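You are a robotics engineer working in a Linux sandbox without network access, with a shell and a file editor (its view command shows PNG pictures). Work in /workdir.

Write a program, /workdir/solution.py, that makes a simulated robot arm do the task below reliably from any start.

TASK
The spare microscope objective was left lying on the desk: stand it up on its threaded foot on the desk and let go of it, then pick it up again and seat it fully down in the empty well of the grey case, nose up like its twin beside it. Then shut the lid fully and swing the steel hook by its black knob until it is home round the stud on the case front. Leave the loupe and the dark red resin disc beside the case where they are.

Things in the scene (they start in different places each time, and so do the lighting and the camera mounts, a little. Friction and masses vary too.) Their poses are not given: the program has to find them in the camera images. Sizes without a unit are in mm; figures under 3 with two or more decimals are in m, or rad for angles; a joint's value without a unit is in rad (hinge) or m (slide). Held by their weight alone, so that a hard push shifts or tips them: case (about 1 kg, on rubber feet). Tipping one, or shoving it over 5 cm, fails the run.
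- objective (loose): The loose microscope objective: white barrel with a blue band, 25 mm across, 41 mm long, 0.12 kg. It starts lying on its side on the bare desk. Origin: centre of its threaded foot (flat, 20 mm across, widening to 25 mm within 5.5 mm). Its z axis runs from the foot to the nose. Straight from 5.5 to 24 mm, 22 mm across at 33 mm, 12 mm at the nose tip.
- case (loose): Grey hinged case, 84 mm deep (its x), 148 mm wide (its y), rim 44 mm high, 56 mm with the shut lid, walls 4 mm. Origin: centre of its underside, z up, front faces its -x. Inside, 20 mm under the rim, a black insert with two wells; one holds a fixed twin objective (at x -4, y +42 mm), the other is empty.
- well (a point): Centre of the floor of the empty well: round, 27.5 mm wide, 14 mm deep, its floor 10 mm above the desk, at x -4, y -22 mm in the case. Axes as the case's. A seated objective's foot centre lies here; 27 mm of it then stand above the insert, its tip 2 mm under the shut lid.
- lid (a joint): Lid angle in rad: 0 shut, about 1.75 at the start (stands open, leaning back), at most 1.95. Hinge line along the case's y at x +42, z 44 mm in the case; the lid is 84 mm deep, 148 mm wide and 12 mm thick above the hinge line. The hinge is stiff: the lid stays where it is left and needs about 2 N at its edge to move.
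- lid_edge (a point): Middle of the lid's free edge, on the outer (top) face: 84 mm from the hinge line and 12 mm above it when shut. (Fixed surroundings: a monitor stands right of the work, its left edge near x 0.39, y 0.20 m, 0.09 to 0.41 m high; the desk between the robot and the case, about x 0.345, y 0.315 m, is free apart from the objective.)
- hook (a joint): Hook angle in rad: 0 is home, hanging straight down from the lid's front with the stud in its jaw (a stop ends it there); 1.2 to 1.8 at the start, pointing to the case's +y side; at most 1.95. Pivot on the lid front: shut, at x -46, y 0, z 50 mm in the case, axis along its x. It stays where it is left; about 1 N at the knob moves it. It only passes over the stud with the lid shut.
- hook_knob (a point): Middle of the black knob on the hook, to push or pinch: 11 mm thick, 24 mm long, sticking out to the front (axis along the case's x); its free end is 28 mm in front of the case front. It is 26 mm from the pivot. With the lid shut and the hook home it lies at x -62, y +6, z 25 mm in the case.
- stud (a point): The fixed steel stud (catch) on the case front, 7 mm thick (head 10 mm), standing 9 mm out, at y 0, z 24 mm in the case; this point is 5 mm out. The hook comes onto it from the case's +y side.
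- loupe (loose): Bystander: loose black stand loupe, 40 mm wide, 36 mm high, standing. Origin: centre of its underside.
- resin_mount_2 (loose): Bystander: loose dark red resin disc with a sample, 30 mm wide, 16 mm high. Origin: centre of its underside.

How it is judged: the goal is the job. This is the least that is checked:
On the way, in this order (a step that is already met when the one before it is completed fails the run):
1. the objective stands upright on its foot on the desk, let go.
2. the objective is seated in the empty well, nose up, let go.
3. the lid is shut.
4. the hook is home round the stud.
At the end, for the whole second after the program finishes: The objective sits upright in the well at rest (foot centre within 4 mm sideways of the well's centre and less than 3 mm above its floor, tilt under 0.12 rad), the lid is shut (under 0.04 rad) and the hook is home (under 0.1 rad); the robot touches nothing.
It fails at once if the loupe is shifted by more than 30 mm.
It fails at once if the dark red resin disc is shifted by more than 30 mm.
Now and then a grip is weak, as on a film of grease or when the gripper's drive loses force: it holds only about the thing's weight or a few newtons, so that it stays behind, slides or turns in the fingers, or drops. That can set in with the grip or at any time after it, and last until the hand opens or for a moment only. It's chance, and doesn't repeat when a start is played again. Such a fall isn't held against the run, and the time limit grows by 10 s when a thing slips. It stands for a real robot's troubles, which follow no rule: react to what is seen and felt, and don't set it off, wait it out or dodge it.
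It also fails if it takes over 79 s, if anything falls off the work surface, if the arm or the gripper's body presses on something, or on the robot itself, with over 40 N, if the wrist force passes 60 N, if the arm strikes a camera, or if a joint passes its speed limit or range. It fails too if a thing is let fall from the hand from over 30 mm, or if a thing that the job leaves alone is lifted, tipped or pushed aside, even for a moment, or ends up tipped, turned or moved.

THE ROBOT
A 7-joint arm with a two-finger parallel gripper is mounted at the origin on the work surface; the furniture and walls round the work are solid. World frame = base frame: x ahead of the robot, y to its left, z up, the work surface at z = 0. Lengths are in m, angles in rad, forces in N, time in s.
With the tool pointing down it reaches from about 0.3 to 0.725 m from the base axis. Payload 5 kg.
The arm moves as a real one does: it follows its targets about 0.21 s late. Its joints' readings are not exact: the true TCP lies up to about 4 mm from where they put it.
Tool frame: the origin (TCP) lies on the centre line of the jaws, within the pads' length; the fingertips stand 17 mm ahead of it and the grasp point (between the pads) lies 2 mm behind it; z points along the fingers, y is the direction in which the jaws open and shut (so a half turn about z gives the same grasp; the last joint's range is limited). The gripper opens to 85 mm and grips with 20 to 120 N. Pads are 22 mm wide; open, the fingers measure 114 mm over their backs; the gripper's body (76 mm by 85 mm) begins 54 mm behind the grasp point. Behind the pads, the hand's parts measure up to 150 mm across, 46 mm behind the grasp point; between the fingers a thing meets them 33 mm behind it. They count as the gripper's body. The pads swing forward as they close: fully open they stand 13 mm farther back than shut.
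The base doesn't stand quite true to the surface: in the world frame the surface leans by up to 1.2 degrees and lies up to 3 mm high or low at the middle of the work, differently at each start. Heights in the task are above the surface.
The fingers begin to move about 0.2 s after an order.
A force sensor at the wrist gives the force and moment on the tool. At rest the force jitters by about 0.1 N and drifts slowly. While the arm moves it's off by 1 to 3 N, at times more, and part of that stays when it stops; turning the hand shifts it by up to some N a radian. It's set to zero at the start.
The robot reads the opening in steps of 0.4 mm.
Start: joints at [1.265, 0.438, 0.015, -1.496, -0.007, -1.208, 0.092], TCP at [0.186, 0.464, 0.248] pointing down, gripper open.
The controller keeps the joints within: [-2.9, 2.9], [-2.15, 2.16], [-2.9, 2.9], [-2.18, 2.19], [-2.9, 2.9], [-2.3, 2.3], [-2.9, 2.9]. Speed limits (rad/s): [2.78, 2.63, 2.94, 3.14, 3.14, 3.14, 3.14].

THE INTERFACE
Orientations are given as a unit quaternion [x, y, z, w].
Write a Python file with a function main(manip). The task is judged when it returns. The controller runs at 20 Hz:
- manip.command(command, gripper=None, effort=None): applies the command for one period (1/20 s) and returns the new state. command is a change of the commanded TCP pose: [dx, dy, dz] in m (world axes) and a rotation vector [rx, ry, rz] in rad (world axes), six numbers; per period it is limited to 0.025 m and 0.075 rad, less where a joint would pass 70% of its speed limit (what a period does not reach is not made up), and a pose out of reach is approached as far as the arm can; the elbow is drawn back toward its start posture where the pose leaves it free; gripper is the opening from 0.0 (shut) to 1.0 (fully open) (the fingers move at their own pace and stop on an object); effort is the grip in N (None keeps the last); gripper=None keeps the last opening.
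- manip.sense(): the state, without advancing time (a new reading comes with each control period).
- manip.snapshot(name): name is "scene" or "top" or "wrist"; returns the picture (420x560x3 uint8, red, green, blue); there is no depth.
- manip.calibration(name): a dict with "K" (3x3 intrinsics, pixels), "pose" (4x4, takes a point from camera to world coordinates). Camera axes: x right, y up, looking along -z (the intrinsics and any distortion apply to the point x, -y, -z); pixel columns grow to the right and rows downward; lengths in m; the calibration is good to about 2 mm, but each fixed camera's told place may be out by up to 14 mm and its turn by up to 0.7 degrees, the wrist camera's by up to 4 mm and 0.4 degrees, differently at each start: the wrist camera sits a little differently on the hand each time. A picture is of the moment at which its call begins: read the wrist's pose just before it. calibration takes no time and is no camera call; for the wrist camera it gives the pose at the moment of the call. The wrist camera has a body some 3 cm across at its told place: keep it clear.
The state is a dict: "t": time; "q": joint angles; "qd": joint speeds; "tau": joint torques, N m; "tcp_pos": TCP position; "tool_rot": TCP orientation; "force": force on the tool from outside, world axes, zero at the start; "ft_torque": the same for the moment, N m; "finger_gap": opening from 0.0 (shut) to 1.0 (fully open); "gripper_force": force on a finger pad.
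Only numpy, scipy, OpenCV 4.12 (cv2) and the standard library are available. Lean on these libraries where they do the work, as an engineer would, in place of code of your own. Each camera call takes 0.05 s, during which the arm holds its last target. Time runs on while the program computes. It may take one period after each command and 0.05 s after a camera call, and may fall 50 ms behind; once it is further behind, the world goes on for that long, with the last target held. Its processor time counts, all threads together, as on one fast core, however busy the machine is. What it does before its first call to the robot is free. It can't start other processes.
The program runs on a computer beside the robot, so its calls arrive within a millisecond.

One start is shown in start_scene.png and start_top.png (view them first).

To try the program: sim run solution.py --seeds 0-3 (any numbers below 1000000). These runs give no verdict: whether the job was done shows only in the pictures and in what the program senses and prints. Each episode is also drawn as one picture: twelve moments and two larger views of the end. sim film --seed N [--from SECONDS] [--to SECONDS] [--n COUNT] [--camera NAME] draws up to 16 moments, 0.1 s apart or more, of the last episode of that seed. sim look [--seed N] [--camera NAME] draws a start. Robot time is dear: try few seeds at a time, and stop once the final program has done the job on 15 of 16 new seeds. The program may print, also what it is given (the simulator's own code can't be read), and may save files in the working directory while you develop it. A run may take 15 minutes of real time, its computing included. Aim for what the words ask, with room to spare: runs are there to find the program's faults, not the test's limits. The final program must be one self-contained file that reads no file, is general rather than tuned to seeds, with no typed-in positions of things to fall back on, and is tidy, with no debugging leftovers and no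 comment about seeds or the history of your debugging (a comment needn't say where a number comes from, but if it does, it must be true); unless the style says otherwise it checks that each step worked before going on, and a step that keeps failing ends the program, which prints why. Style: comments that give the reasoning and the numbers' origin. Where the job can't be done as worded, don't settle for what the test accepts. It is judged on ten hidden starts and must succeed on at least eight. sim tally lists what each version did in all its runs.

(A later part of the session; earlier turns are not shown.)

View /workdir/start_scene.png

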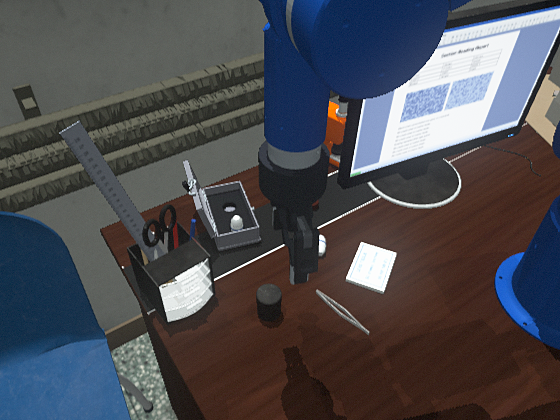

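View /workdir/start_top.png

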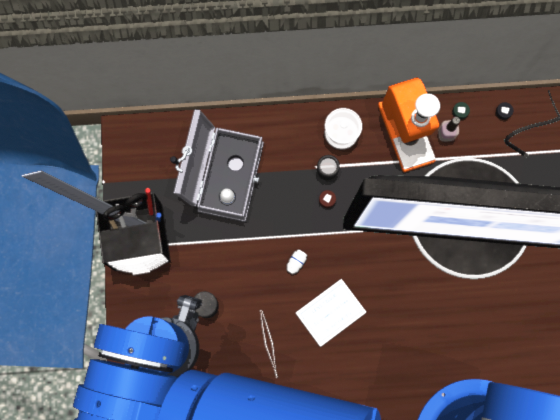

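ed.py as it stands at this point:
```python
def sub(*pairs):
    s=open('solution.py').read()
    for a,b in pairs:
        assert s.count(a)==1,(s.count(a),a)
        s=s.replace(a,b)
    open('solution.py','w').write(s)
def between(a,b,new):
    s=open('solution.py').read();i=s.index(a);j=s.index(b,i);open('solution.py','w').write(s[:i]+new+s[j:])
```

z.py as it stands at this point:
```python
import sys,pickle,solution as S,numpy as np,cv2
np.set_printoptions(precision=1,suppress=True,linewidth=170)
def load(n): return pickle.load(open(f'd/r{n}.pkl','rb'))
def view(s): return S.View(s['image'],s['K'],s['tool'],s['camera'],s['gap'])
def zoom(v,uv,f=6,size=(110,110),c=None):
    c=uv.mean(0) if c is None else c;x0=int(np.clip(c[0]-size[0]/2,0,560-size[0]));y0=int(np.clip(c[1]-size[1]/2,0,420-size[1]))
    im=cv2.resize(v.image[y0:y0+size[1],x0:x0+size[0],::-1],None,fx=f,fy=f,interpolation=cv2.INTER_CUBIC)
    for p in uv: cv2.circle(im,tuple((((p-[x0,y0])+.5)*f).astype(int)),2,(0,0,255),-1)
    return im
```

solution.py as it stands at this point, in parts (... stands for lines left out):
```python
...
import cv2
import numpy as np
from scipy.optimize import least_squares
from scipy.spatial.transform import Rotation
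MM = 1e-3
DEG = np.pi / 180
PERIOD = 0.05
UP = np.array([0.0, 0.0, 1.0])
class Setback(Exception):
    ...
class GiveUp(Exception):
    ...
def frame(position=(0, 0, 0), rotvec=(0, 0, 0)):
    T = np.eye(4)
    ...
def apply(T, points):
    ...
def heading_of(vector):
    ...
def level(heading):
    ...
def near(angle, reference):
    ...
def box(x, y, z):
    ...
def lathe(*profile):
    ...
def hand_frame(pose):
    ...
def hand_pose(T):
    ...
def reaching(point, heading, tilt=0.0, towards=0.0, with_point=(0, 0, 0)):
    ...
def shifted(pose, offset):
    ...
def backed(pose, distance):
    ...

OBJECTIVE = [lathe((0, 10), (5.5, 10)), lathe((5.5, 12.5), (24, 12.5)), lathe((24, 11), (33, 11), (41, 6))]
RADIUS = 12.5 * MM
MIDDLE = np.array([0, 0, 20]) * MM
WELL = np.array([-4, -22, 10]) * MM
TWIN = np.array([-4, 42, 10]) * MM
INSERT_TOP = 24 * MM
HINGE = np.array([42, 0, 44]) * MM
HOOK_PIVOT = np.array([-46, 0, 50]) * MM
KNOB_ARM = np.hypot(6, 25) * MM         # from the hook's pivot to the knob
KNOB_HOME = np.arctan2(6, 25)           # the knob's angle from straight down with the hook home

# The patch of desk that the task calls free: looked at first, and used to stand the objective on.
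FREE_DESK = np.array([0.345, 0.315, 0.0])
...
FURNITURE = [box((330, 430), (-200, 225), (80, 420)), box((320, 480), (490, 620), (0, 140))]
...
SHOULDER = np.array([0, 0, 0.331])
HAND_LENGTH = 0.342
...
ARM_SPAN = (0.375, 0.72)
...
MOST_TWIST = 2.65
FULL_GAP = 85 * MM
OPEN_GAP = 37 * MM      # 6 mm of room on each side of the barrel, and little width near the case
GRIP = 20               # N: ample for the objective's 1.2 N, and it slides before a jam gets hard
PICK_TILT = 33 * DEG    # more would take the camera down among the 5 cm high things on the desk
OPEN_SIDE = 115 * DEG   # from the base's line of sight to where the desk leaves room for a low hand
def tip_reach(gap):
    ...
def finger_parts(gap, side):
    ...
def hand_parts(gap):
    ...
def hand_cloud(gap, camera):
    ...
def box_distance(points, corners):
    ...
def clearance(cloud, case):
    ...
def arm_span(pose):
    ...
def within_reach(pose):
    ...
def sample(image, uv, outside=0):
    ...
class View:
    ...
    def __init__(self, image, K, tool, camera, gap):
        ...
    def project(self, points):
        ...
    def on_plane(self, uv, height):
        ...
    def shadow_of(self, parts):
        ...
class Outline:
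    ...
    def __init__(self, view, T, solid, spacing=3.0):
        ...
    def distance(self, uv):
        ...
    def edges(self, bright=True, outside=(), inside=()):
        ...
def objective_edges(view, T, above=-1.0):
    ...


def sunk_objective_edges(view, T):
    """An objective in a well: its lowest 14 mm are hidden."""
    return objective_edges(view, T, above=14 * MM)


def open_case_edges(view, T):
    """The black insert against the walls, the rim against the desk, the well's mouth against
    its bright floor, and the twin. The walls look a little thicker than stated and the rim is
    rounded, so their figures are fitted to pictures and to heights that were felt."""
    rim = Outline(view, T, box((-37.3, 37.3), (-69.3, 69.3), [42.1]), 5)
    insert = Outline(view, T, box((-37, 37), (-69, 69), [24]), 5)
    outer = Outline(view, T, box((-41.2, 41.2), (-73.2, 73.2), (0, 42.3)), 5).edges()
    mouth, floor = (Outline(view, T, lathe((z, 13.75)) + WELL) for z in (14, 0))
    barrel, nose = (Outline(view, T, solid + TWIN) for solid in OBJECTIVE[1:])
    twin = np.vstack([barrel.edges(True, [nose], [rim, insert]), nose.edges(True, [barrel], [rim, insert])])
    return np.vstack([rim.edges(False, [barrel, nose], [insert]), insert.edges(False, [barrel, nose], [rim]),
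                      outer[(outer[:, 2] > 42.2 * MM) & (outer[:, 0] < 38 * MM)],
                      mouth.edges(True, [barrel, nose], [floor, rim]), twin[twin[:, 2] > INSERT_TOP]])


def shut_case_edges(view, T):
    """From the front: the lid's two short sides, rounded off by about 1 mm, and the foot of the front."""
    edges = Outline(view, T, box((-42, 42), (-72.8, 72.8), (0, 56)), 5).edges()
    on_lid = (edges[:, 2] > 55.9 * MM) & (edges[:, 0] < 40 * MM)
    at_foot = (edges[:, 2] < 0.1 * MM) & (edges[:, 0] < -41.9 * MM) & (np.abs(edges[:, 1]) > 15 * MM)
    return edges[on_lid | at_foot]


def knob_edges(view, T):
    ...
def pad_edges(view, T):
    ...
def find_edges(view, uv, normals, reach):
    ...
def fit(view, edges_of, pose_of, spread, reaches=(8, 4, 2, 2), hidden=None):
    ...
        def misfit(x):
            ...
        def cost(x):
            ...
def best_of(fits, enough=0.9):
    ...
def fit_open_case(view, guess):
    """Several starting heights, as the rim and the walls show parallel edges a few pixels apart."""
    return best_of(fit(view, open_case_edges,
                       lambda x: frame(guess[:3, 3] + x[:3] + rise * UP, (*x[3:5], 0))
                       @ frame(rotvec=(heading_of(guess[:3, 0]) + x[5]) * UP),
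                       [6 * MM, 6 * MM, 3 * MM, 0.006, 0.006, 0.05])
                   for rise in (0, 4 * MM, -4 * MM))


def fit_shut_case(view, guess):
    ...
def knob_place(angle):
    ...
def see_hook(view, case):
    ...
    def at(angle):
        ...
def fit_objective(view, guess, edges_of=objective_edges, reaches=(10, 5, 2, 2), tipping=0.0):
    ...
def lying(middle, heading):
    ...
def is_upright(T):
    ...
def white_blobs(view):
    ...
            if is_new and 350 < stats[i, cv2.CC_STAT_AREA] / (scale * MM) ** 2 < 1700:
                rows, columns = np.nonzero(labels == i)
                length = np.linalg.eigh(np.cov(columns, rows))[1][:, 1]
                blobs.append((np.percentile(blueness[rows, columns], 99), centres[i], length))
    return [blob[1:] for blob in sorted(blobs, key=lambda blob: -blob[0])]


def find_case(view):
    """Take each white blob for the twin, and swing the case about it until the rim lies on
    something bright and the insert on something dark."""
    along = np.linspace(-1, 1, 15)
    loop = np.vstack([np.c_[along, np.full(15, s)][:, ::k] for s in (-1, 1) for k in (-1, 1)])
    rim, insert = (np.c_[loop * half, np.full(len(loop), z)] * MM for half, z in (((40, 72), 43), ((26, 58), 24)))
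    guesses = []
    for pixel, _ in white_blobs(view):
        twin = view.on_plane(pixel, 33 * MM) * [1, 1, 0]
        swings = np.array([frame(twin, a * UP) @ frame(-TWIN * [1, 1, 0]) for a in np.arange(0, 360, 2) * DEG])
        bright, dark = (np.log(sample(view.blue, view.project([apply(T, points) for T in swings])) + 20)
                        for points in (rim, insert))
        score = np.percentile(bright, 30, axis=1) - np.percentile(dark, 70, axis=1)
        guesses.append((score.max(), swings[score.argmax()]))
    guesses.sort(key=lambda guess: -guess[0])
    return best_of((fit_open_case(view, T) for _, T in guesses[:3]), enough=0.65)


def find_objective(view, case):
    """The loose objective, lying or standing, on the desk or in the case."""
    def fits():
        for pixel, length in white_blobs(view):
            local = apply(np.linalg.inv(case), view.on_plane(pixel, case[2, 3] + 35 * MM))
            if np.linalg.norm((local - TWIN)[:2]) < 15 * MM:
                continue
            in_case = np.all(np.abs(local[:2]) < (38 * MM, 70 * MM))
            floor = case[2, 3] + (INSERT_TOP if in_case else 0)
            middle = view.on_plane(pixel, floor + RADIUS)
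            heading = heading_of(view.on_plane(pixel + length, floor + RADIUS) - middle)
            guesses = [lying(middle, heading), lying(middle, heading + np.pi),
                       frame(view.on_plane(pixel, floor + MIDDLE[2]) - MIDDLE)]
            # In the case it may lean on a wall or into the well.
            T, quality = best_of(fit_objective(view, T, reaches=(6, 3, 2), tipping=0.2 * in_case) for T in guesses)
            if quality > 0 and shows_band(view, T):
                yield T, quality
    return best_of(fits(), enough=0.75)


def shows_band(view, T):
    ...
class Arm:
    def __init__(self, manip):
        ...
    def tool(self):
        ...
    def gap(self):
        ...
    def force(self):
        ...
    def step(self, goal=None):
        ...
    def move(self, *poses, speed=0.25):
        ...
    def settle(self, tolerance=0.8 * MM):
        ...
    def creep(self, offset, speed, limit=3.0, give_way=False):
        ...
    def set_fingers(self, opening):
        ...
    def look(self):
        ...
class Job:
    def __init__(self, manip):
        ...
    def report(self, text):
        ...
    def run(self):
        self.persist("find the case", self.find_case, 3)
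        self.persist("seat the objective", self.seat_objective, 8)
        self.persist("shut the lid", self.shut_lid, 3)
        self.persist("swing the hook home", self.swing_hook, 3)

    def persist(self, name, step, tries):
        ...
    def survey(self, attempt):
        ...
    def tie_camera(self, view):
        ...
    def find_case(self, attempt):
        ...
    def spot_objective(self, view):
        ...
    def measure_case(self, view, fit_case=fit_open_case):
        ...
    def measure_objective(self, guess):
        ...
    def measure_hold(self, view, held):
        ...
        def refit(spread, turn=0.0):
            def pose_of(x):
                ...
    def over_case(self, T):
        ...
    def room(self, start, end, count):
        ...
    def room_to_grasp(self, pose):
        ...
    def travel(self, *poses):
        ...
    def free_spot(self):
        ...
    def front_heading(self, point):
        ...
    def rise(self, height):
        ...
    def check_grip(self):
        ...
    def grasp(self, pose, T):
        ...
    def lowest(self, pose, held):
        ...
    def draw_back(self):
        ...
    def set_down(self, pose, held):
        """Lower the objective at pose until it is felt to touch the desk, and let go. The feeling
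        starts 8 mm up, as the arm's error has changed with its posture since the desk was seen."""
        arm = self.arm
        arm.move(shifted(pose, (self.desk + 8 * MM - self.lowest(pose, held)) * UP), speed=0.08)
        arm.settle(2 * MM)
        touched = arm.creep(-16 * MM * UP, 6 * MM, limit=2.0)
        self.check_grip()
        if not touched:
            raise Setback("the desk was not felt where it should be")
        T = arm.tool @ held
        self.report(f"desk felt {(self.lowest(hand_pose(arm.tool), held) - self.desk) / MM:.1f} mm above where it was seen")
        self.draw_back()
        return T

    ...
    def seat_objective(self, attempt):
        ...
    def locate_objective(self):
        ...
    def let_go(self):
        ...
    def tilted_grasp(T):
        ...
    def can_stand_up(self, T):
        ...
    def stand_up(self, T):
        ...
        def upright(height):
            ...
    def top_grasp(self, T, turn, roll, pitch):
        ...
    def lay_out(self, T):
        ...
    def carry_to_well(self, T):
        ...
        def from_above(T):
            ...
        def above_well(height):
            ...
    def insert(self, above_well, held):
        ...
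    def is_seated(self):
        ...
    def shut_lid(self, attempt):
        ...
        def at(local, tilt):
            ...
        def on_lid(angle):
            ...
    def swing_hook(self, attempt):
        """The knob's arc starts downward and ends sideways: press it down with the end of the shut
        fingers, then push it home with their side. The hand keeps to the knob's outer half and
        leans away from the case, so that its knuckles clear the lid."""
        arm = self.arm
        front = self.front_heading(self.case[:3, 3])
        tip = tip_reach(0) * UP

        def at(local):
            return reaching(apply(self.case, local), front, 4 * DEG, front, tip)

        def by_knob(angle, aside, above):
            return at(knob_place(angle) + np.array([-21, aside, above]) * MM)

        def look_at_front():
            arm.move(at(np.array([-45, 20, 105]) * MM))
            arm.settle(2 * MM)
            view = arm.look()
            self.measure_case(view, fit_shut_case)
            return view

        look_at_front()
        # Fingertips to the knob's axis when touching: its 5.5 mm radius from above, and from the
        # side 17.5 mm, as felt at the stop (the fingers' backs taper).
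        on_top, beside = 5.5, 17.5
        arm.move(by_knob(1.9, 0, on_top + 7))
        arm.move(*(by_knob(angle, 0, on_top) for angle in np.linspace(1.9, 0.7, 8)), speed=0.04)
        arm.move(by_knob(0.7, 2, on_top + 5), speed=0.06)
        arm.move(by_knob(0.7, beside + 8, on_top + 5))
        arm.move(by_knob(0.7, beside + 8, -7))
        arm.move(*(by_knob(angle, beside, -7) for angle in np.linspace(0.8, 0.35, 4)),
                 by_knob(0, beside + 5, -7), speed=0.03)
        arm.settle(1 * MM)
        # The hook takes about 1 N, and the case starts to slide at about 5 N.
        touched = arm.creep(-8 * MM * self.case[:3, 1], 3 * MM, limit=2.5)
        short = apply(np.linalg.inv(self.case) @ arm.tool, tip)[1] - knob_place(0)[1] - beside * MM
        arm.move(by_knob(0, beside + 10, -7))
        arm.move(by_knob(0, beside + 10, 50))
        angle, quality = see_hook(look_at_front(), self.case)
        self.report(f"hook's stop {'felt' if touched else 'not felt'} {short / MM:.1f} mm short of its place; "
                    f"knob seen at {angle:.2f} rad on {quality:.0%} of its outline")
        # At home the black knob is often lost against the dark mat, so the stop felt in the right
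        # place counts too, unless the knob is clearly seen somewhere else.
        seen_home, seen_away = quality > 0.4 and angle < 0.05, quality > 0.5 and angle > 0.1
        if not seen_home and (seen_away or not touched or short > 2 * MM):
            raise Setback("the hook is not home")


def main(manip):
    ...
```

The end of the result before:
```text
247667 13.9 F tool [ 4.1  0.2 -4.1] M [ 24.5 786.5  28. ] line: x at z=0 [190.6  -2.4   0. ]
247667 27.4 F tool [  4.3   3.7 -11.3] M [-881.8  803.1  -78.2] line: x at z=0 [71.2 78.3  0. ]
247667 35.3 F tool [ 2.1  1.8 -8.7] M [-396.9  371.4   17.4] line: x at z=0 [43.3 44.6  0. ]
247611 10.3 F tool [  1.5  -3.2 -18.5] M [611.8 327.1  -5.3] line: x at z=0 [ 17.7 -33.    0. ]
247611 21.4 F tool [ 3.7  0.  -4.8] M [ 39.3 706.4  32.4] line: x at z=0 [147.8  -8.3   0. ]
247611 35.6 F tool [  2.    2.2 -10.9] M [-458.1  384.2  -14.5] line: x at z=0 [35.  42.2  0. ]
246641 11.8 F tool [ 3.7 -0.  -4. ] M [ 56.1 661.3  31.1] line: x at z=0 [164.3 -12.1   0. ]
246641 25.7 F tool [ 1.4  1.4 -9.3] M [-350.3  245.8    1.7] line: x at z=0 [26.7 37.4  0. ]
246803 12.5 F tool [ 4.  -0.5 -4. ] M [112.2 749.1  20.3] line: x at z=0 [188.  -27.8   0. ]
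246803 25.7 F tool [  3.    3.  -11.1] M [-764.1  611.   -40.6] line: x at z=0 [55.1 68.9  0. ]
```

```bash
cd /workdir; python3 - <<'E'
from ed import *
sub(("""        self.report(f"desk felt {(self.lowest(hand_pose(arm.tool), held) - self.desk) / MM:.1f} mm above where it was seen")\n""",""),
("starts 8 mm up, as the arm's error has changed with its posture since the desk was seen.","starts 9 mm up: in the strongly tilted posture the desk comes up to 5 mm sooner than seen."),
("self.desk + 8 * MM","self.desk + 9 * MM"),
("side 17.5 mm, as felt","side 16 mm, as felt"),("5.5, 17.5","5.5, 16"),("beside + 8, on_top + 5","beside + 9, on_top + 5"),("beside + 8, -7","beside + 9, -7"),
("    return best_of((fit_open_case(view, T) for _, T in guesses[:3]), enough=0.65)",
 "    return best_of((fit_open_case(view, T @ frame(rotvec=turn * DEG * UP))\n                    for turn in (0, -3, 3) for _, T in guesses[:2]), enough=0.6)"))
between("        # The hook takes about 1 N","        arm.move(by_knob(0, beside + 10, -7))",'''        # The hook takes about 1 N, and the whole case can start to turn at under 3 N. So small a
        # rise may also be the hook's own friction; only near its place is it taken for the stop.
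        short = 5 * MM
        for _ in range(3):
            touched = arm.creep(-(short + 3.5 * MM) * self.case[:3, 1], 3 * MM, limit=1.4)
            short = apply(np.linalg.inv(self.case) @ arm.tool, tip)[1] - knob_place(0)[1] - beside * MM
            if short < 1.2 * MM:
                break
''')
sub(("short > 2 * MM):","short > 1.5 * MM):"))
E
cat > tail.py <<'E'

def _run(self):
    self.persist("find the case", self.find_case, 3)
    T=self.objective
    if T is None: print("NO OBJECTIVE"); return
    p=self.tilted_grasp(T)
    print('obj',apply(T,MIDDLE).round(3),round(np.degrees(heading_of(T[:3,2]))),'upright',is_upright(T),'can',self.can_stand_up(T),'room',round(self.room_to_grasp(p)*1e3,1),'span',round(arm_span(p),3),'yaw',round(np.degrees(heading_of(self.case[:3,0]))),'spot',self.free_spot().round(3),[(f[1][:4],round(float(f[3]),2)) for f in _rec['fits']])
Job.run=_run
E
cat solution.py wrap.py tail.py > devp.py; sim run devp.py --seeds 7-36 | grep -vE "peaks|printed|drawn|case found" | paste -sd' ' | sed 's/seed /\nseed /g' | cut -c1-420
```

```text

seed 7: ran (3.99 s, 0.89 s of it while the program computed)     obj [0.327 0.325 0.011] 147 upright False can True room 50.9 span 0.459 yaw 70 spot [0.345 0.315 0.002] [('pad_', 1.0), ('open', 0.55), ('open', 0.54), ('open', 0.55), ('open', 0.13), ('open', 0.16), ('open', 0.25), ('open', 0.55), ('open', 0.54), ('open', 0.55), ('open', 0.2), ('open', 0.24), ('open', 0.24), ('open', 0.55), ('open', 0.54), ('open', 0.
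seed 8: ran (3.76 s, 0.61 s of it while the program computed)     obj [0.36  0.305 0.007] 132 upright False can True room 10.9 span 0.505 yaw 78 spot [ 0.338  0.304 -0.001] [('pad_', 1.0), ('open', 0.54), ('open', 0.55), ('open', 0.55), ('open', 0.19), ('open', 0.23), ('open', 0.2), ('open', 0.54), ('open', 0.54), ('open', 0.76), ('obje', 0.54), ('obje', 0.95)]       1.8 s  done     saved 257376 
seed 9: ran (5.03 s, 0.88 s of it while the program computed)       1.8 s  setback: the case is not in sight     obj [0.348 0.328 0.009] 150 upright False can True room 40.6 span 0.46 yaw 79 spot [ 0.343  0.313 -0.005] [('pad_', 1.0), ('open', 0.27), ('open', 0.27), ('open', 0.27), ('open', 0.0), ('open', 0.0), ('open', 0.0), ('open', 0.27), ('open', 0.27), ('open', 0.27), ('open', 0.0), ('open', 0.0), ('open', 0.0),
seed 10: ran (3.5 s, 0.35 s of it while the program computed)     obj [0.338 0.29  0.017] 149 upright False can True room 32.7 span 0.427 yaw 69 spot [0.345 0.315 0.   ] [('pad_', 1.0), ('open', 0.83), ('open', 0.83), ('open', 0.83), ('obje', 0.58), ('obje', 0.98)]       1.8 s  done     saved 256997 
seed 11: ran (3.38 s, 0.28 s of it while the program computed)     obj [0.326 0.336 0.01 ] 123 upright False can True room 14.3 span 0.543 yaw 67 spot [ 0.34   0.304 -0.002] [('pad_', 1.0), ('open', 0.85), ('open', 0.82), ('open', 0.85), ('obje', 0.59), ('obje', 0.98)]       1.8 s  done     saved 257955 
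seed 12: ran (3.88 s, 0.72 s of it while the program computed)     obj [0.334 0.3   0.01 ] 122 upright False can True room 28.9 span 0.515 yaw 69 spot [0.342 0.308 0.001] [('pad_', 1.0), ('open', 0.51), ('open', 0.52), ('open', 0.51), ('open', 0.19), ('open', 0.2), ('open', 0.2), ('open', 0.51), ('open', 0.51), ('open', 0.51), ('open', 0.22), ('open', 0.2), ('open', 0.2), ('open', 0.52), ('open', 0.51), ('open', 0.52
seed 13: ran (3.35 s, 0.25 s of it while the program computed)     obj [0.322 0.338 0.012] 119 upright False can True room 32.2 span 0.552 yaw 70 spot [0.345 0.315 0.001] [('pad_', 1.0), ('open', 0.9), ('obje', 0.59), ('obje', 1.0)]       1.8 s  done     saved 258307 
seed 14: ran (3.44 s, 0.29 s of it while the program computed)     obj [0.344 0.311 0.01 ] 144 upright False can True room 42.2 span 0.465 yaw 80 spot [0.34  0.311 0.   ] [('pad_', 1.0), ('open', 0.97), ('obje', 0.62), ('obje', 0.98)]       1.8 s  done     saved 258630 
seed 15: ran (5.26 s, 1.11 s of it while the program computed)       1.8 s  setback: the case is not in sight     obj [0.344 0.295 0.01 ] 131 upright False can True room 45.7 span 0.49 yaw 67 spot [ 0.345  0.315 -0.001] [('pad_', 0.99), ('open', 0.15), ('open', 0.17), ('open', 0.13), ('open', 0.08), ('open', 0.07), ('open', 0.09), ('open', 0.15), ('open', 0.24), ('open', 0.21), ('open', 0.06), ('open', 0.06), ('open'
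seed 16: ran (3.42 s, 0.32 s of it while the program computed)     obj [0.343 0.282 0.011] 148 upright False can True room 23.4 span 0.424 yaw 72 spot [0.34  0.309 0.   ] [('pad_', 1.0), ('open', 0.63), ('open', 0.62), ('open', 0.63), ('obje', 0.64), ('obje', 0.98)]       1.8 s  done     saved 259045 
seed 17: ran (3.46 s, 0.36 s of it while the program computed)     obj [0.324 0.305 0.012] 140 upright False can True room 58.4 span 0.464 yaw 72 spot [0.343 0.313 0.002] [('pad_', 1.0), ('open', 0.78), ('open', 0.78), ('open', 0.79), ('obje', 0.62), ('obje', 1.0)]       1.8 s  done     saved 259114 
seed 18: ran (3.43 s, 0.33 s of it while the program computed)     obj [0.363 0.313 0.011] 139 upright False can True room 13.6 span 0.491 yaw 67 spot [0.343 0.311 0.005] [('pad_', 1.0), ('open', 0.67), ('open', 0.66), ('open', 0.9), ('obje', 0.6), ('obje', 0.97)]       1.8 s  done     saved 259617 
seed 19: ran (3.42 s, 0.32 s of it while the program computed)     obj [0.329 0.322 0.01 ] 137 upright False can True room 37.7 span 0.489 yaw 67 spot [0.345 0.315 0.002] [('pad_', 1.0), ('open', 0.75), ('open', 0.76), ('open', 0.76), ('obje', 0.6), ('obje', 0.97)]       1.8 s  done     saved 259926 
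seed 20: ran (3.35 s, 0.25 s of it while the program computed)     obj [0.331 0.285 0.016] 153 upright False can True room 29.3 span 0.406 yaw 74 spot [0.334 0.297 0.001] [('pad_', 1.0), ('open', 0.97), ('obje', 0.97)]       1.8 s  done     saved 259860 
seed 21: ran (3.51 s, 0.41 s of it while the program computed)     obj [0.35  0.337 0.011] 123 upright False can True room 22.0 span 0.555 yaw 68 spot [ 0.345  0.315 -0.001] [('pad_', 1.0), ('open', 0.23), ('open', 0.29), ('open', 0.26), ('open', 0.76), ('open', 0.64), ('open', 0.76), ('obje', 0.56), ('obje', 1.0)]       1.8 s  done     saved 260235 
seed 22: ran (5.37 s, 1.22 s of it while the program computed)       1.8 s  setback: the case is not in sight     obj [0.335 0.334 0.012] 149 upright False can True room 25.0 span 0.466 yaw 77 spot [ 0.332  0.298 -0.002] [('pad_', 1.0), ('open', 0.07), ('open', 0.07), ('open', 0.06), ('open', 0.29), ('open', 0.27), ('open', 0.29), ('open', 0.09), ('open', 0.07), ('open', 0.07), ('open', 0.28), ('open', 0.27), ('open'
seed 23: ran (3.34 s, 0.24 s of it while the program computed)     obj [0.351 0.33  0.013] 126 upright False can True room 20.7 span 0.539 yaw 68 spot [0.345 0.315 0.003] [('pad_', 1.0), ('open', 0.96), ('obje', 0.52), ('obje', 0.97)]       1.8 s  done     saved 260627 
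seed 24: ran (3.48 s, 0.33 s of it while the program computed)     obj [0.345 0.316 0.009] 122 upright False can True room 7.0 span 0.536 yaw 74 spot [0.334 0.299 0.002] [('pad_', 0.98), ('open', 0.6), ('open', 0.59), ('open', 0.61), ('obje', 0.62), ('obje', 1.0)]       1.8 s  done     saved 260907 
seed 25: ran (3.33 s, 0.23 s of it while the program computed)     obj [0.31  0.293 0.013] 146 upright False can True room 49.8 span 0.426 yaw 72 spot [0.333 0.29  0.001] [('pad_', 1.0), ('open', 0.95), ('obje', 0.62), ('obje', 0.97)]       1.8 s  done     saved 261241 
seed 26: ran (3.58 s, 0.43 s of it while the program computed)     obj [0.358 0.315 0.01 ] 125 upright False can True room 7.1 span 0.533 yaw 77 spot [ 0.331  0.301 -0.005] [('pad_', 1.0), ('open', 0.35), ('open', 0.36), ('open', 0.34), ('open', 0.75), ('open', 0.59), ('open', 0.75), ('obje', 0.62), ('obje', 0.9)]       1.8 s  done     saved 261616 
seed 27: ran (3.44 s, 0.29 s of it while the program computed)     obj [0.365 0.327 0.011] 126 upright False can True room 6.2 span 0.544 yaw 71 spot [0.341 0.311 0.004] [('pad_', 1.0), ('open', 0.79), ('open', 0.78), ('open', 0.79), ('obje', 0.6), ('obje', 0.92)]       1.8 s  done     saved 261637 
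seed 28: ran (3.39 s, 0.29 s of it while the program computed)     obj [0.313 0.299 0.013] 152 upright False can True room 53.1 span 0.416 yaw 67 spot [0.345 0.315 0.003] [('pad_', 1.0), ('open', 0.71), ('open', 0.7), ('open', 0.71), ('obje', 0.59), ('obje', 0.98)]       1.8 s  done     saved 261908 
seed 29: ran (3.52 s, 0.32 s of it while the program computed)     obj [0.32  0.288 0.012] 132 upright False can True room 39.9 span 0.47 yaw 71 spot [ 0.339  0.297 -0.   ] [('pad_', 1.0), ('open', 0.86), ('open', 0.86), ('open', 0.85), ('obje', 0.62), ('obje', 1.0)]       1.9 s  done     saved 262304 
seed 30: ran (3.41 s, 0.21 s of it while the program computed)     obj [0.356 0.332 0.008] 122 upright False can False room -1.9 span 0.555 yaw 76 spot [0.334 0.295 0.   ] [('pad_', 1.0), ('open', 0.97), ('obje', 0.69), ('obje', 0.92)]       1.9 s  done     saved 262629 
seed 31: ran (5.43 s, 1.18 s of it while the program computed)       1.8 s  setback: the case is not in sight     obj [0.352 0.293 0.014] 125 upright False can True room 36.8 span 0.511 yaw 73 spot [0.344 0.314 0.003] [('pad_', 0.98), ('open', 0.08), ('open', 0.05), ('open', 0.11), ('open', 0.06), ('open', 0.05), ('open', 0.04), ('open', 0.08), ('open', 0.06), ('open', 0.13), ('open', 0.06), ('open', 0.06), ('open', 
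seed 32: ran (3.43 s, 0.33 s of it while the program computed)     obj [0.347 0.332 0.01 ] 142 upright False can True room 5.5 span 0.491 yaw 71 spot [0.339 0.3   0.001] [('pad_', 0.99), ('open', 0.63), ('open', 0.63), ('open', 0.64), ('obje', 0.56), ('obje', 0.98)]       1.8 s  done     saved 263056 
seed 33: ran (3.48 s, 0.28 s of it while the program computed)     obj [0.343 0.303 0.011] 138 upright False can True room 34.7 span 0.476 yaw 70 spot [ 0.34   0.307 -0.002] [('pad_', 1.0), ('open', 0.78), ('open', 0.78), ('open', 0.77), ('obje', 0.63), ('obje', 1.0)]       1.9 s  done     saved 263516 
seed 34: ran (3.5 s, 0.35 s of it while the program computed)     obj [0.337 0.321 0.009] 150 upright False can True room 18.5 span 0.451 yaw 77 spot [ 0.339  0.297 -0.002] [('pad_', 1.0), ('open', 0.85), ('open', 0.56), ('open', 0.84), ('obje', 0.65), ('obje', 1.0)]       1.8 s  done     saved 263565 
seed 35: ran (3.53 s, 0.33 s of it while the program computed)     obj [0.315 0.282 0.013] 151 upright False can True room 41.5 span 0.403 yaw 81 spot [0.33  0.294 0.011] [('pad_', 1.0), ('open', 0.78), ('open', 0.8), ('open', 0.78), ('obje', 0.97)]       1.9 s  done     saved 263827 
seed 36: ran (3.48 s, 0.38 s of it while the program computed)     obj [0.346 0.308 0.013] 149 upright False can True room 22.0 span 0.444 yaw 73 spot [0.337 0.297 0.002] [('pad_', 1.0), ('open', 0.55), ('open', 0.55), ('open', 0.72), ('obje', 0.62), ('obje', 0.97)]       1.8 s  done     saved 263933 30 run
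```

```bash
cd /workdir; cat > t7.py <<'E'
from z import *
from solution import *
import glob,time
np.set_printoptions(precision=1)
N=sorted(int(f[3:-4]) for f in glob.glob('d/r*.pkl'));N=[n for n in N if 256000<n<264000]+[247667,247611,246641,246803,221078,3,4]
ims=[];res=[]
for n in N:
    r=load(n);v=view(r['shots'][1]);t=time.time();T,q=find_case(v);t=time.time()-t
    O=find_objective(v,T if q>.4 else frame((.48,.39,0)))[0]
    print(n,round(q,2),T[:3,3]*1e3 if q else None,round(O[2,3]*1e3-12.5,1),round(t,2))
    e=open_case_edges(v,T if q else frame((.48,.39,0),(0,0,1.2)));res.append((q,zoom(v,v.project(apply(T,e[:,:3])) if q else np.zeros((1,2)),2,(250,240),(375,170))))
res.sort(key=lambda a:a[0]);ims=[a[1] for a in res[:12]]
cv2.imwrite('m.png',np.vstack([np.hstack(ims[i:i+4]) for i in (0,4,8)]))
E
python3 t7.py
```

View /workdir/m.png

```text
256997 0.83 [495.6 386.2   0.4] 4.7 0.45
257251 0.55 [479.7 398.7   1.9] -1.7 1.1
257376 0.76 [464.7 402.1  -0.6] -5.1 0.76
257710 0.27 [536.7 381.5   8.7] -2.3 0.79
257955 0.85 [454.2 392.9  -1.6] -2.9 0.35
258172 0.52 [458.9 400.2   0.8] -2.5 1.17
258307 0.9 [491.4 399.7   0.8] -0.6 0.31
258630 0.97 [488.8 389.3   0.1] -2.8 0.38
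259045 0.63 [477.6 390.5   0.1] -1.2 0.38
259114 0.79 [491.  385.2   2.5] -0.9 0.57
259459 0.24 [524.8 379.9  15.5] -7.7 1.16
259617 0.9 [466.4 396.7   5. ] -1.1 0.43
259860 0.97 [460.6 391.    1.2] 3.3 0.36
259926 0.76 [467.8 401.    2.5] -2.4 0.42
260235 0.76 [488.4 394.3  -1.3] -1.4 0.59
260627 0.96 [483.  394.4   3. ] 0.5 0.29
260793 0.29 [515.2 377.5   7.7] -1.8 1.24
260907 0.61 [463.2 390.3   1.9] -4.0 0.43
261241 0.95 [453.6 383.3   0.7] 0.9 0.3
261616 0.75 [472.8 385.6  -5.1] -2.8 0.59
261637 0.79 [483.  389.3   4.5] -1.9 0.36
261908 0.71 [490.8 399.9   3.2] 0.5 0.41
262304 0.86 [448.9 393.4  -0.4] -0.8 0.4
262629 0.97 [457.1 391.8   0.3] -4.1 0.26
262883 0.15 [306.6 299.3  -1.1] -7.0 1.19
263056 0.64 [455.  393.6   1.4] -2.2 0.37
263516 0.78 [469.4 393.5  -2.1] -1.7 0.39
263565 0.85 [448.2 400.4  -2.2] -3.1 0.48
263827 0.8 [458.2 393.7  10.7] 0.6 0.48
263933 0.72 [455.2 391.9   2. ] 0.4 0.45
247667 0.57 [492.4 402.3  -3.7] -5.4 1.31
247611 0.87 [460.9 388.4   0. ] -2.5 0.49
246641 0.78 [495.9 392.5   0.8] 0.2 0.53
246803 0.65 [475.3 388.8  -0.4] -1.0 0.39
221078 0.74 [450.5 386.6  -1. ] -5.7 0.79
3 0.82 [473.6 401.3  -2.1] -1.0 0.38
4 0.8 [478.9 387.2   2.2] 2.2 0.42
```

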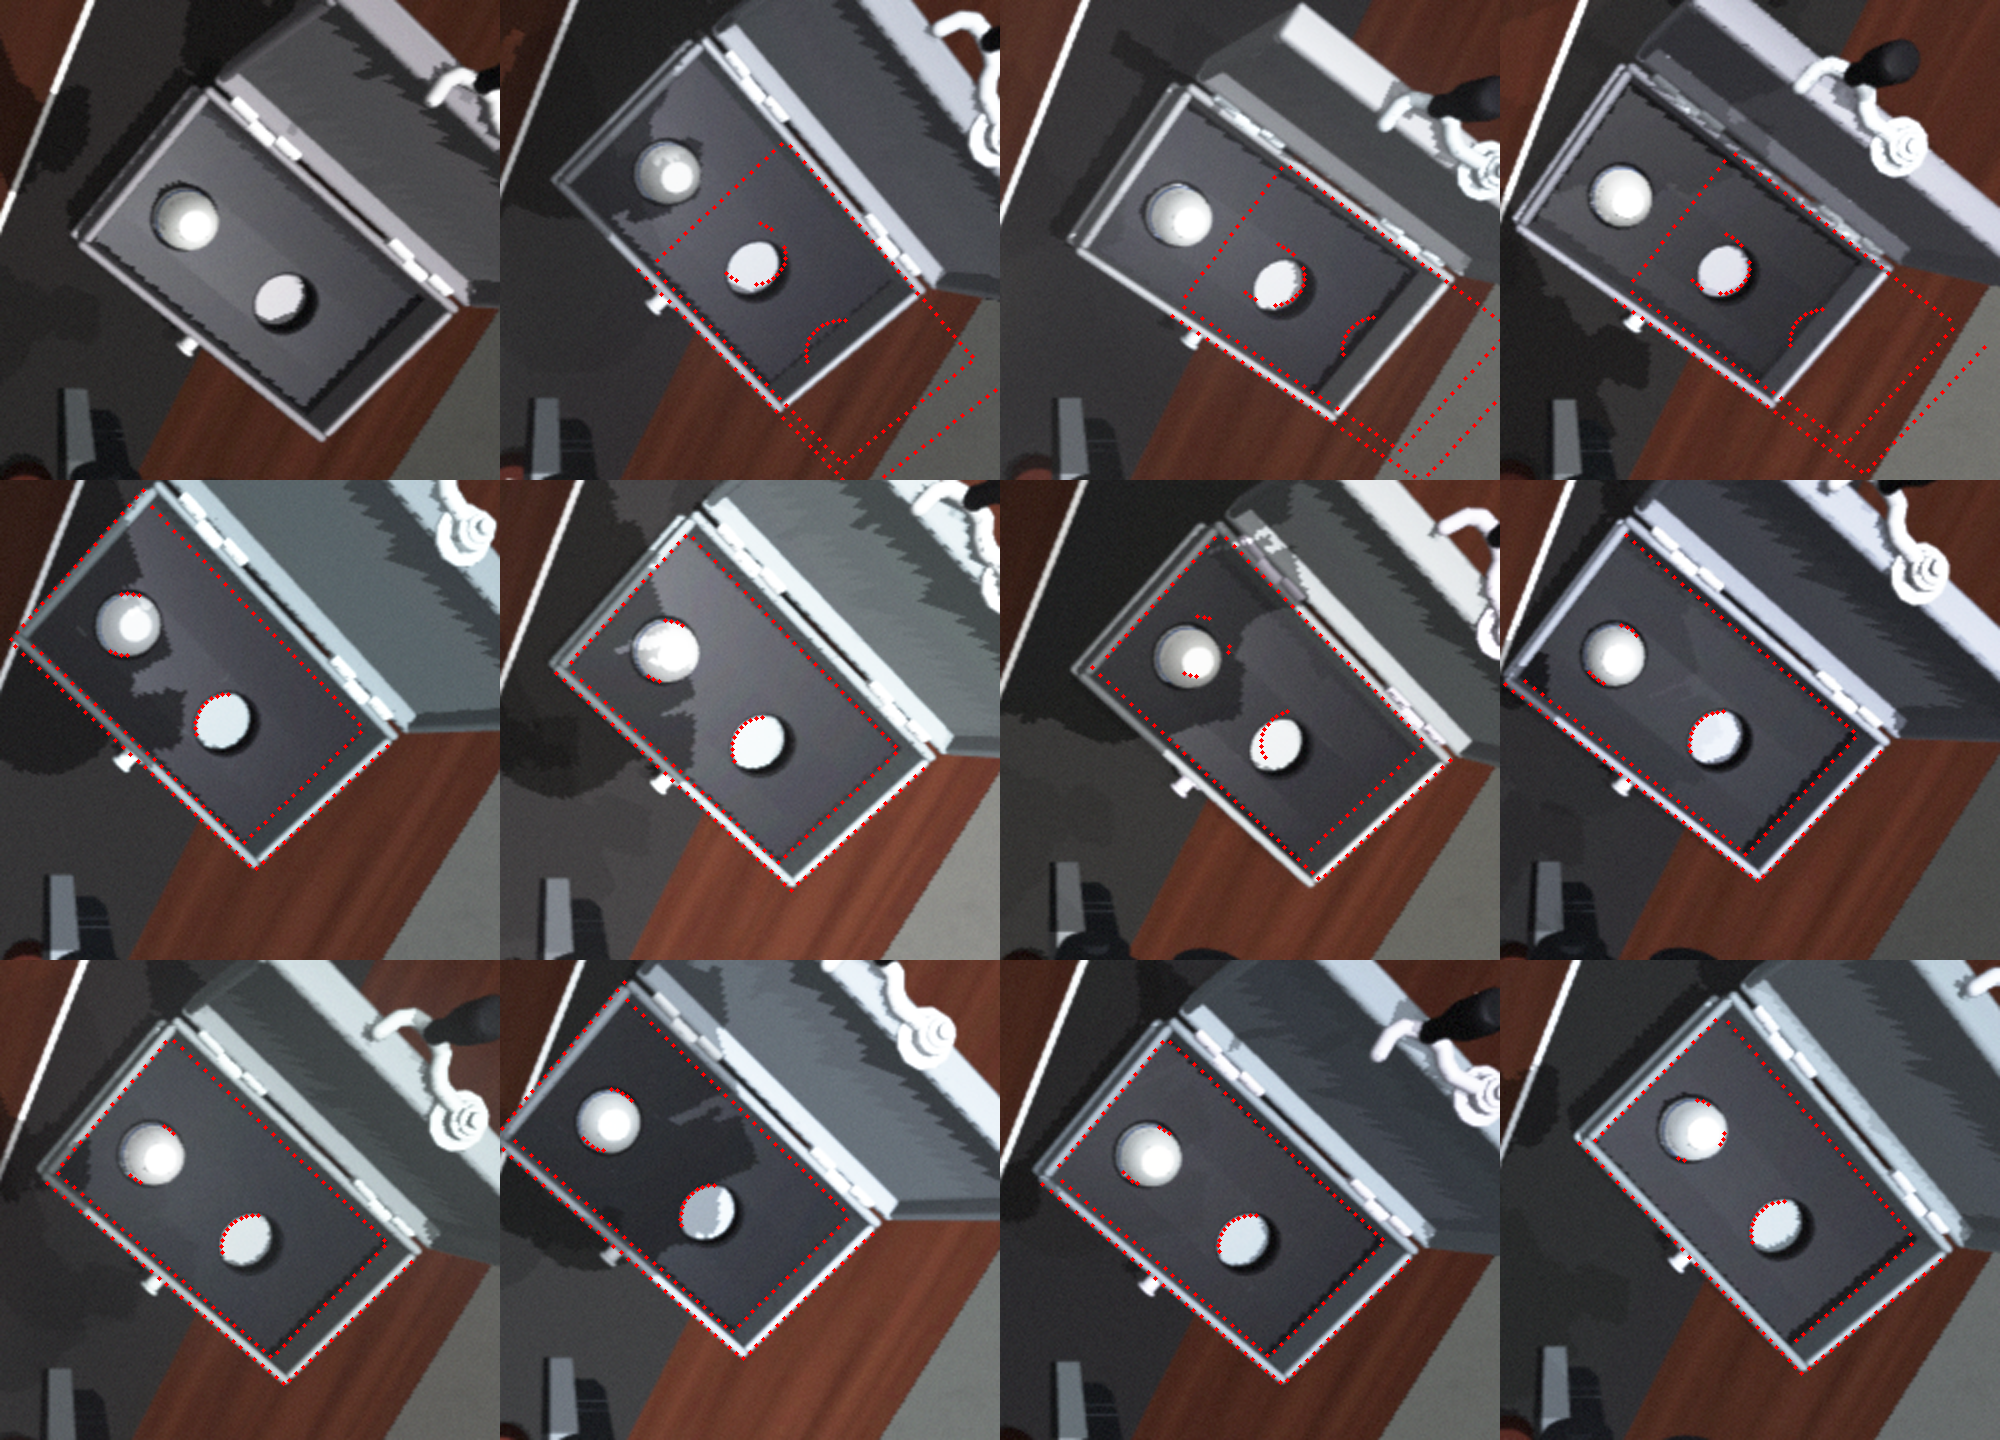

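```bash
cd /workdir; python3 - <<'E'
from ed import *
between("def open_case_edges(","def shut_case_edges",'''def open_case_edges(view, T):
    """Both sides of the bright rim (only the inner one under the hinges), the black insert against
    the walls, the well's mouth against its bright floor, and the twin."""
    rims = [Outline(view, T, rod, 6).edges() for rod in RIM_RODS]
    rims[-1] = rims[-1][rims[-1][:, 0] < RIM[0]]
    rims = np.vstack(rims)
    off_corners = (np.abs(rims[:, :2]) < RIM[:2] - 4 * MM).any(1)
    opening = Outline(view, T, box((-37.3, 37.3), (-69.3, 69.3), [42]))
    insert = Outline(view, T, box((-37, 37), (-69, 69), [24]), 6)
    mouth, floor = (Outline(view, T, lathe((z, 13.75)) + WELL) for z in (14, 0))
    barrel, nose = (Outline(view, T, solid + TWIN) for solid in OBJECTIVE[1:])
    twin = np.vstack([barrel.edges(True, [nose], [opening, insert]), nose.edges(True, [barrel], [opening, insert])])
    return np.vstack([rims[off_corners], insert.edges(False, [barrel, nose], [opening]),
                      mouth.edges(True, [barrel, nose], [floor, opening]), twin[twin[:, 2] > INSERT_TOP]])


''')
sub(("HINGE = np.array","""# The rim is rounded: four rods 4 mm thick, the hinges' side last. Their lines, and the insert's size in
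# open_case_edges, are fitted to pictures and to heights that were felt.
RIM = np.array([39.3, 71.3, 42]) * MM
RIM_RODS = ([lathe((-39.3, 2), (39.3, 2))[::3, [2, 0, 1]] + RIM * (0, side, 1) for side in (-1, 1)]
            + [lathe((-71.3, 2), (71.3, 2))[::3, [0, 2, 1]] + RIM * (side, 0, 1) for side in (-1, 1)])
HINGE = np.array"""))
between("def find_case(view):","def find_objective(",'''def find_case(view):
    """Take each white blob for the twin, and swing the case about it until the rim lies on a bright
    ridge and the well on a bright spot."""
    along = np.linspace(-0.9, 0.9, 12)
    loop = np.vstack([np.c_[along, np.full(12, s), np.ones(12)][:, order]
                      for s in (-1, 1) for order in ([0, 1, 2], [1, 0, 2])])
    ridges = cv2.morphologyEx(np.log(view.blue + 20), cv2.MORPH_TOPHAT, np.ones((9, 9)))
    ridges = cv2.GaussianBlur(np.minimum(ridges, 0.4), (0, 0), 2)
    guesses = []
    for pixel, _ in white_blobs(view):
        twin = view.on_plane(pixel, 30 * MM) * [1, 1, 0]
        swings = np.array([frame(twin, a * UP) @ frame(-TWIN * [1, 1, 0]) for a in np.arange(360) * DEG])

        def pixels(points):
            return view.project(points @ swings[:, :3, :3].transpose(0, 2, 1) + swings[:, None, :3, 3])

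        floor, round_it = (sample(view.blue, pixels(lathe(ring) + WELL)).mean(1) + 20 for ring in ((7, 5), (14, 19)))
        score = sample(ridges, pixels(loop * RIM)).mean(1) + 0.2 * np.minimum(np.log(floor / round_it), 0.5)
        guesses.append((score.max(), swings[score.argmax()]))
    guesses.sort(key=lambda guess: -guess[0])
    return best_of((fit_open_case(view, T) for _, T in guesses[:3]), enough=0.55)


''')
sub(("                   for rise in (0, 4 * MM, -4 * MM))","                   for rise in (0, 4 * MM, -4 * MM))"))
E
python3 t7.py; cat > t8.py <<'E'
from z import *
from solution import *
np.set_printoptions(precision=1)
for n in (247667,247611,246641,246803,221078):
    r=load(n)
    for k in range(3,len(r['shots'])):
        F=[f for f in r['fits'] if f[0]==k and f[1]=='open_case_edges']
        if not F: continue
        T=max(F,key=lambda f:f[3])[2];v=view(r['shots'][k])
        for f in r['fits']:
            if f[0]==k and f[4] and f[3]>.6: v.hidden|=v.shadow_of([apply(np.linalg.inv(v.tool)@f[2],s) for s in OBJECTIVE])
        out=[]
        for d in ((0,0,0),(4,3,4),(-4,3,-4),(3,-4,6)):
            C,q=fit_open_case(v,T@frame(np.array(d)*MM));out+=[(apply(np.linalg.inv(T)@C,WELL+.014*UP)-WELL-.014*UP)*1e3,round(float(q),2)]
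        print(n,k,*out)
E
python3 t8.py
```

View /workdir/m.png

```text
256997 0.8 [495.5 386.2   1.1] 4.8 0.7
257251 0.61 [479.1 399.4   4. ] -1.4 0.62
257376 0.8 [463.8 402.    1.2] -4.4 0.53
257710 0.75 [491.6 389.1  -1.6] -2.6 0.67
257955 0.8 [455.2 392.8  -3.1] -3.2 0.52
258172 0.62 [459.2 400.7   2. ] -2.4 0.62
258307 0.87 [491.8 399.8   0.6] -0.6 0.56
258630 0.91 [488.5 389.3   0.9] -2.8 0.67
259045 0.68 [476.9 391.1   2.4] -1.0 0.6
259114 0.79 [490.8 385.2   3.3] -0.7 0.8
259459 0.53 [482.3 396.9  -0.2] -7.8 1.06
259617 0.79 [466.5 396.6   4.8] -1.3 0.67
259860 0.78 [460.3 391.2   2.2] 3.7 0.77
259926 0.78 [467.6 400.9   2.9] -2.4 0.72
260235 0.75 [487.6 395.1   1.5] -1.0 0.57
260627 0.85 [483.1 394.4   3.4] 0.5 0.58
260793 0.73 [464.2 387.8   0.6] -1.6 0.94
260907 0.72 [462.5 390.6   3.9] -3.6 0.75
261241 0.85 [454.4 383.1  -0.2] 0.9 0.65
261616 0.73 [470.1 386.8  -0. ] -2.1 0.68
261637 0.82 [482.9 389.3   5.2] -1.6 0.58
261908 0.73 [490.2 400.6   5.8] 1.0 0.62
262304 0.76 [448.9 393.6   0. ] -0.8 0.59
262629 0.89 [456.9 391.9   1.2] -4.0 0.5
262883 0.64 [493.7 383.2   4.6] -5.8 0.52
263056 0.73 [454.9 393.6   2. ] -2.2 0.55
263516 0.72 [468.1 393.5   0.3] -1.1 0.59
263565 0.83 [447.9 400.3  -0.8] -2.8 0.72
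263827 0.75 [462.1 391.6   3.2] -1.1 0.75
263933 0.73 [454.9 391.9   3. ] 0.7 0.63
247667 0.56 [488.3 397.3   1.5] -4.1 0.53
247611 0.66 [461.5 388.3  -0.3] -2.5 0.71
246641 0.82 [495.5 392.6   2.1] 0.4 0.89
246803 0.73 [474.6 389.2   1.8] -0.7 0.55
221078 0.69 [450.8 386.6  -1.2] -5.5 0.66
3 0.75 [473.4 401.2  -0.9] -0.7 0.58
4 0.82 [478.6 387.1   3.4] 2.5 0.64
247667 6 [-0.1  0.1  0.2] 0.84 [-0.1  0.1  0.2] 0.83 [-0.1  0.1  0.2] 0.84 [-0.1  0.1  0.2] 0.82
247667 7 [-0.1  0.1  0.1] 0.89 [-0.1  0.1  0.1] 0.89 [-0.1  0.1  0.1] 0.88 [-0.1  0.1  0.1] 0.88
247611 7 [0.1 0.  0.1] 0.9 [0.1 0.  0.1] 0.9 [0.1 0.  0.1] 0.89 [0.1 0.  0.1] 0.89
247611 8 [0.1 0.  0.1] 0.89 [0.1 0.  0.1] 0.88 [0.1 0.  0.1] 0.88 [0.1 0.  0.1] 0.87
246641 5 [ 0.1 -0.   0.1] 0.88 [ 0.1 -0.   0. ] 0.88 [ 0.1 -0.   0.1] 0.87 [ 0.1 -0.   0. ] 0.87
246641 6 [0.1 0.  0.2] 0.93 [0.1 0.  0.2] 0.93 [0.1 0.  0.2] 0.93 [0.1 0.  0.2] 0.93
246803 5 [ 0.1 -0.  -0.1] 0.85 [ 0.1 -0.  -0.1] 0.85 [ 0.1 -0.  -0.1] 0.84 [ 0.1 -0.  -0. ] 0.86
246803 6 [ 0.  -0.   0.1] 0.91 [ 0.  -0.   0.1] 0.9 [ 0. -0.  0.] 0.9 [ 0.  -0.   0.1] 0.9
221078 5 [ 0.1 -0.  -0.2] 0.71 [ 0.1 -0.  -0.2] 0.71 [ 0.  -0.  -0.2] 0.71 [ 0.  -0.  -0.2] 0.71
221078 6 [ 0.  -0.  -0.1] 0.62 [ 0.1 -0.  -0.1] 0.63 [ 0.  -0.  -0.1] 0.63 [ 0.1 -0.  -0.1] 0.63
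221078 9 [ 0.   0.  -0.2] 0.71 [ 0.   0.  -0.2] 0.71 [ 0.   0.  -0.2] 0.7 [ 0.   0.  -0.2] 0.71
221078 10 [ 0.1 -0.  -0.1] 0.63 [ 0.1 -0.  -0.1] 0.63 [ 0.1 -0.  -0.2] 0.63 [ 0.  -0.  -0.1] 0.63
```

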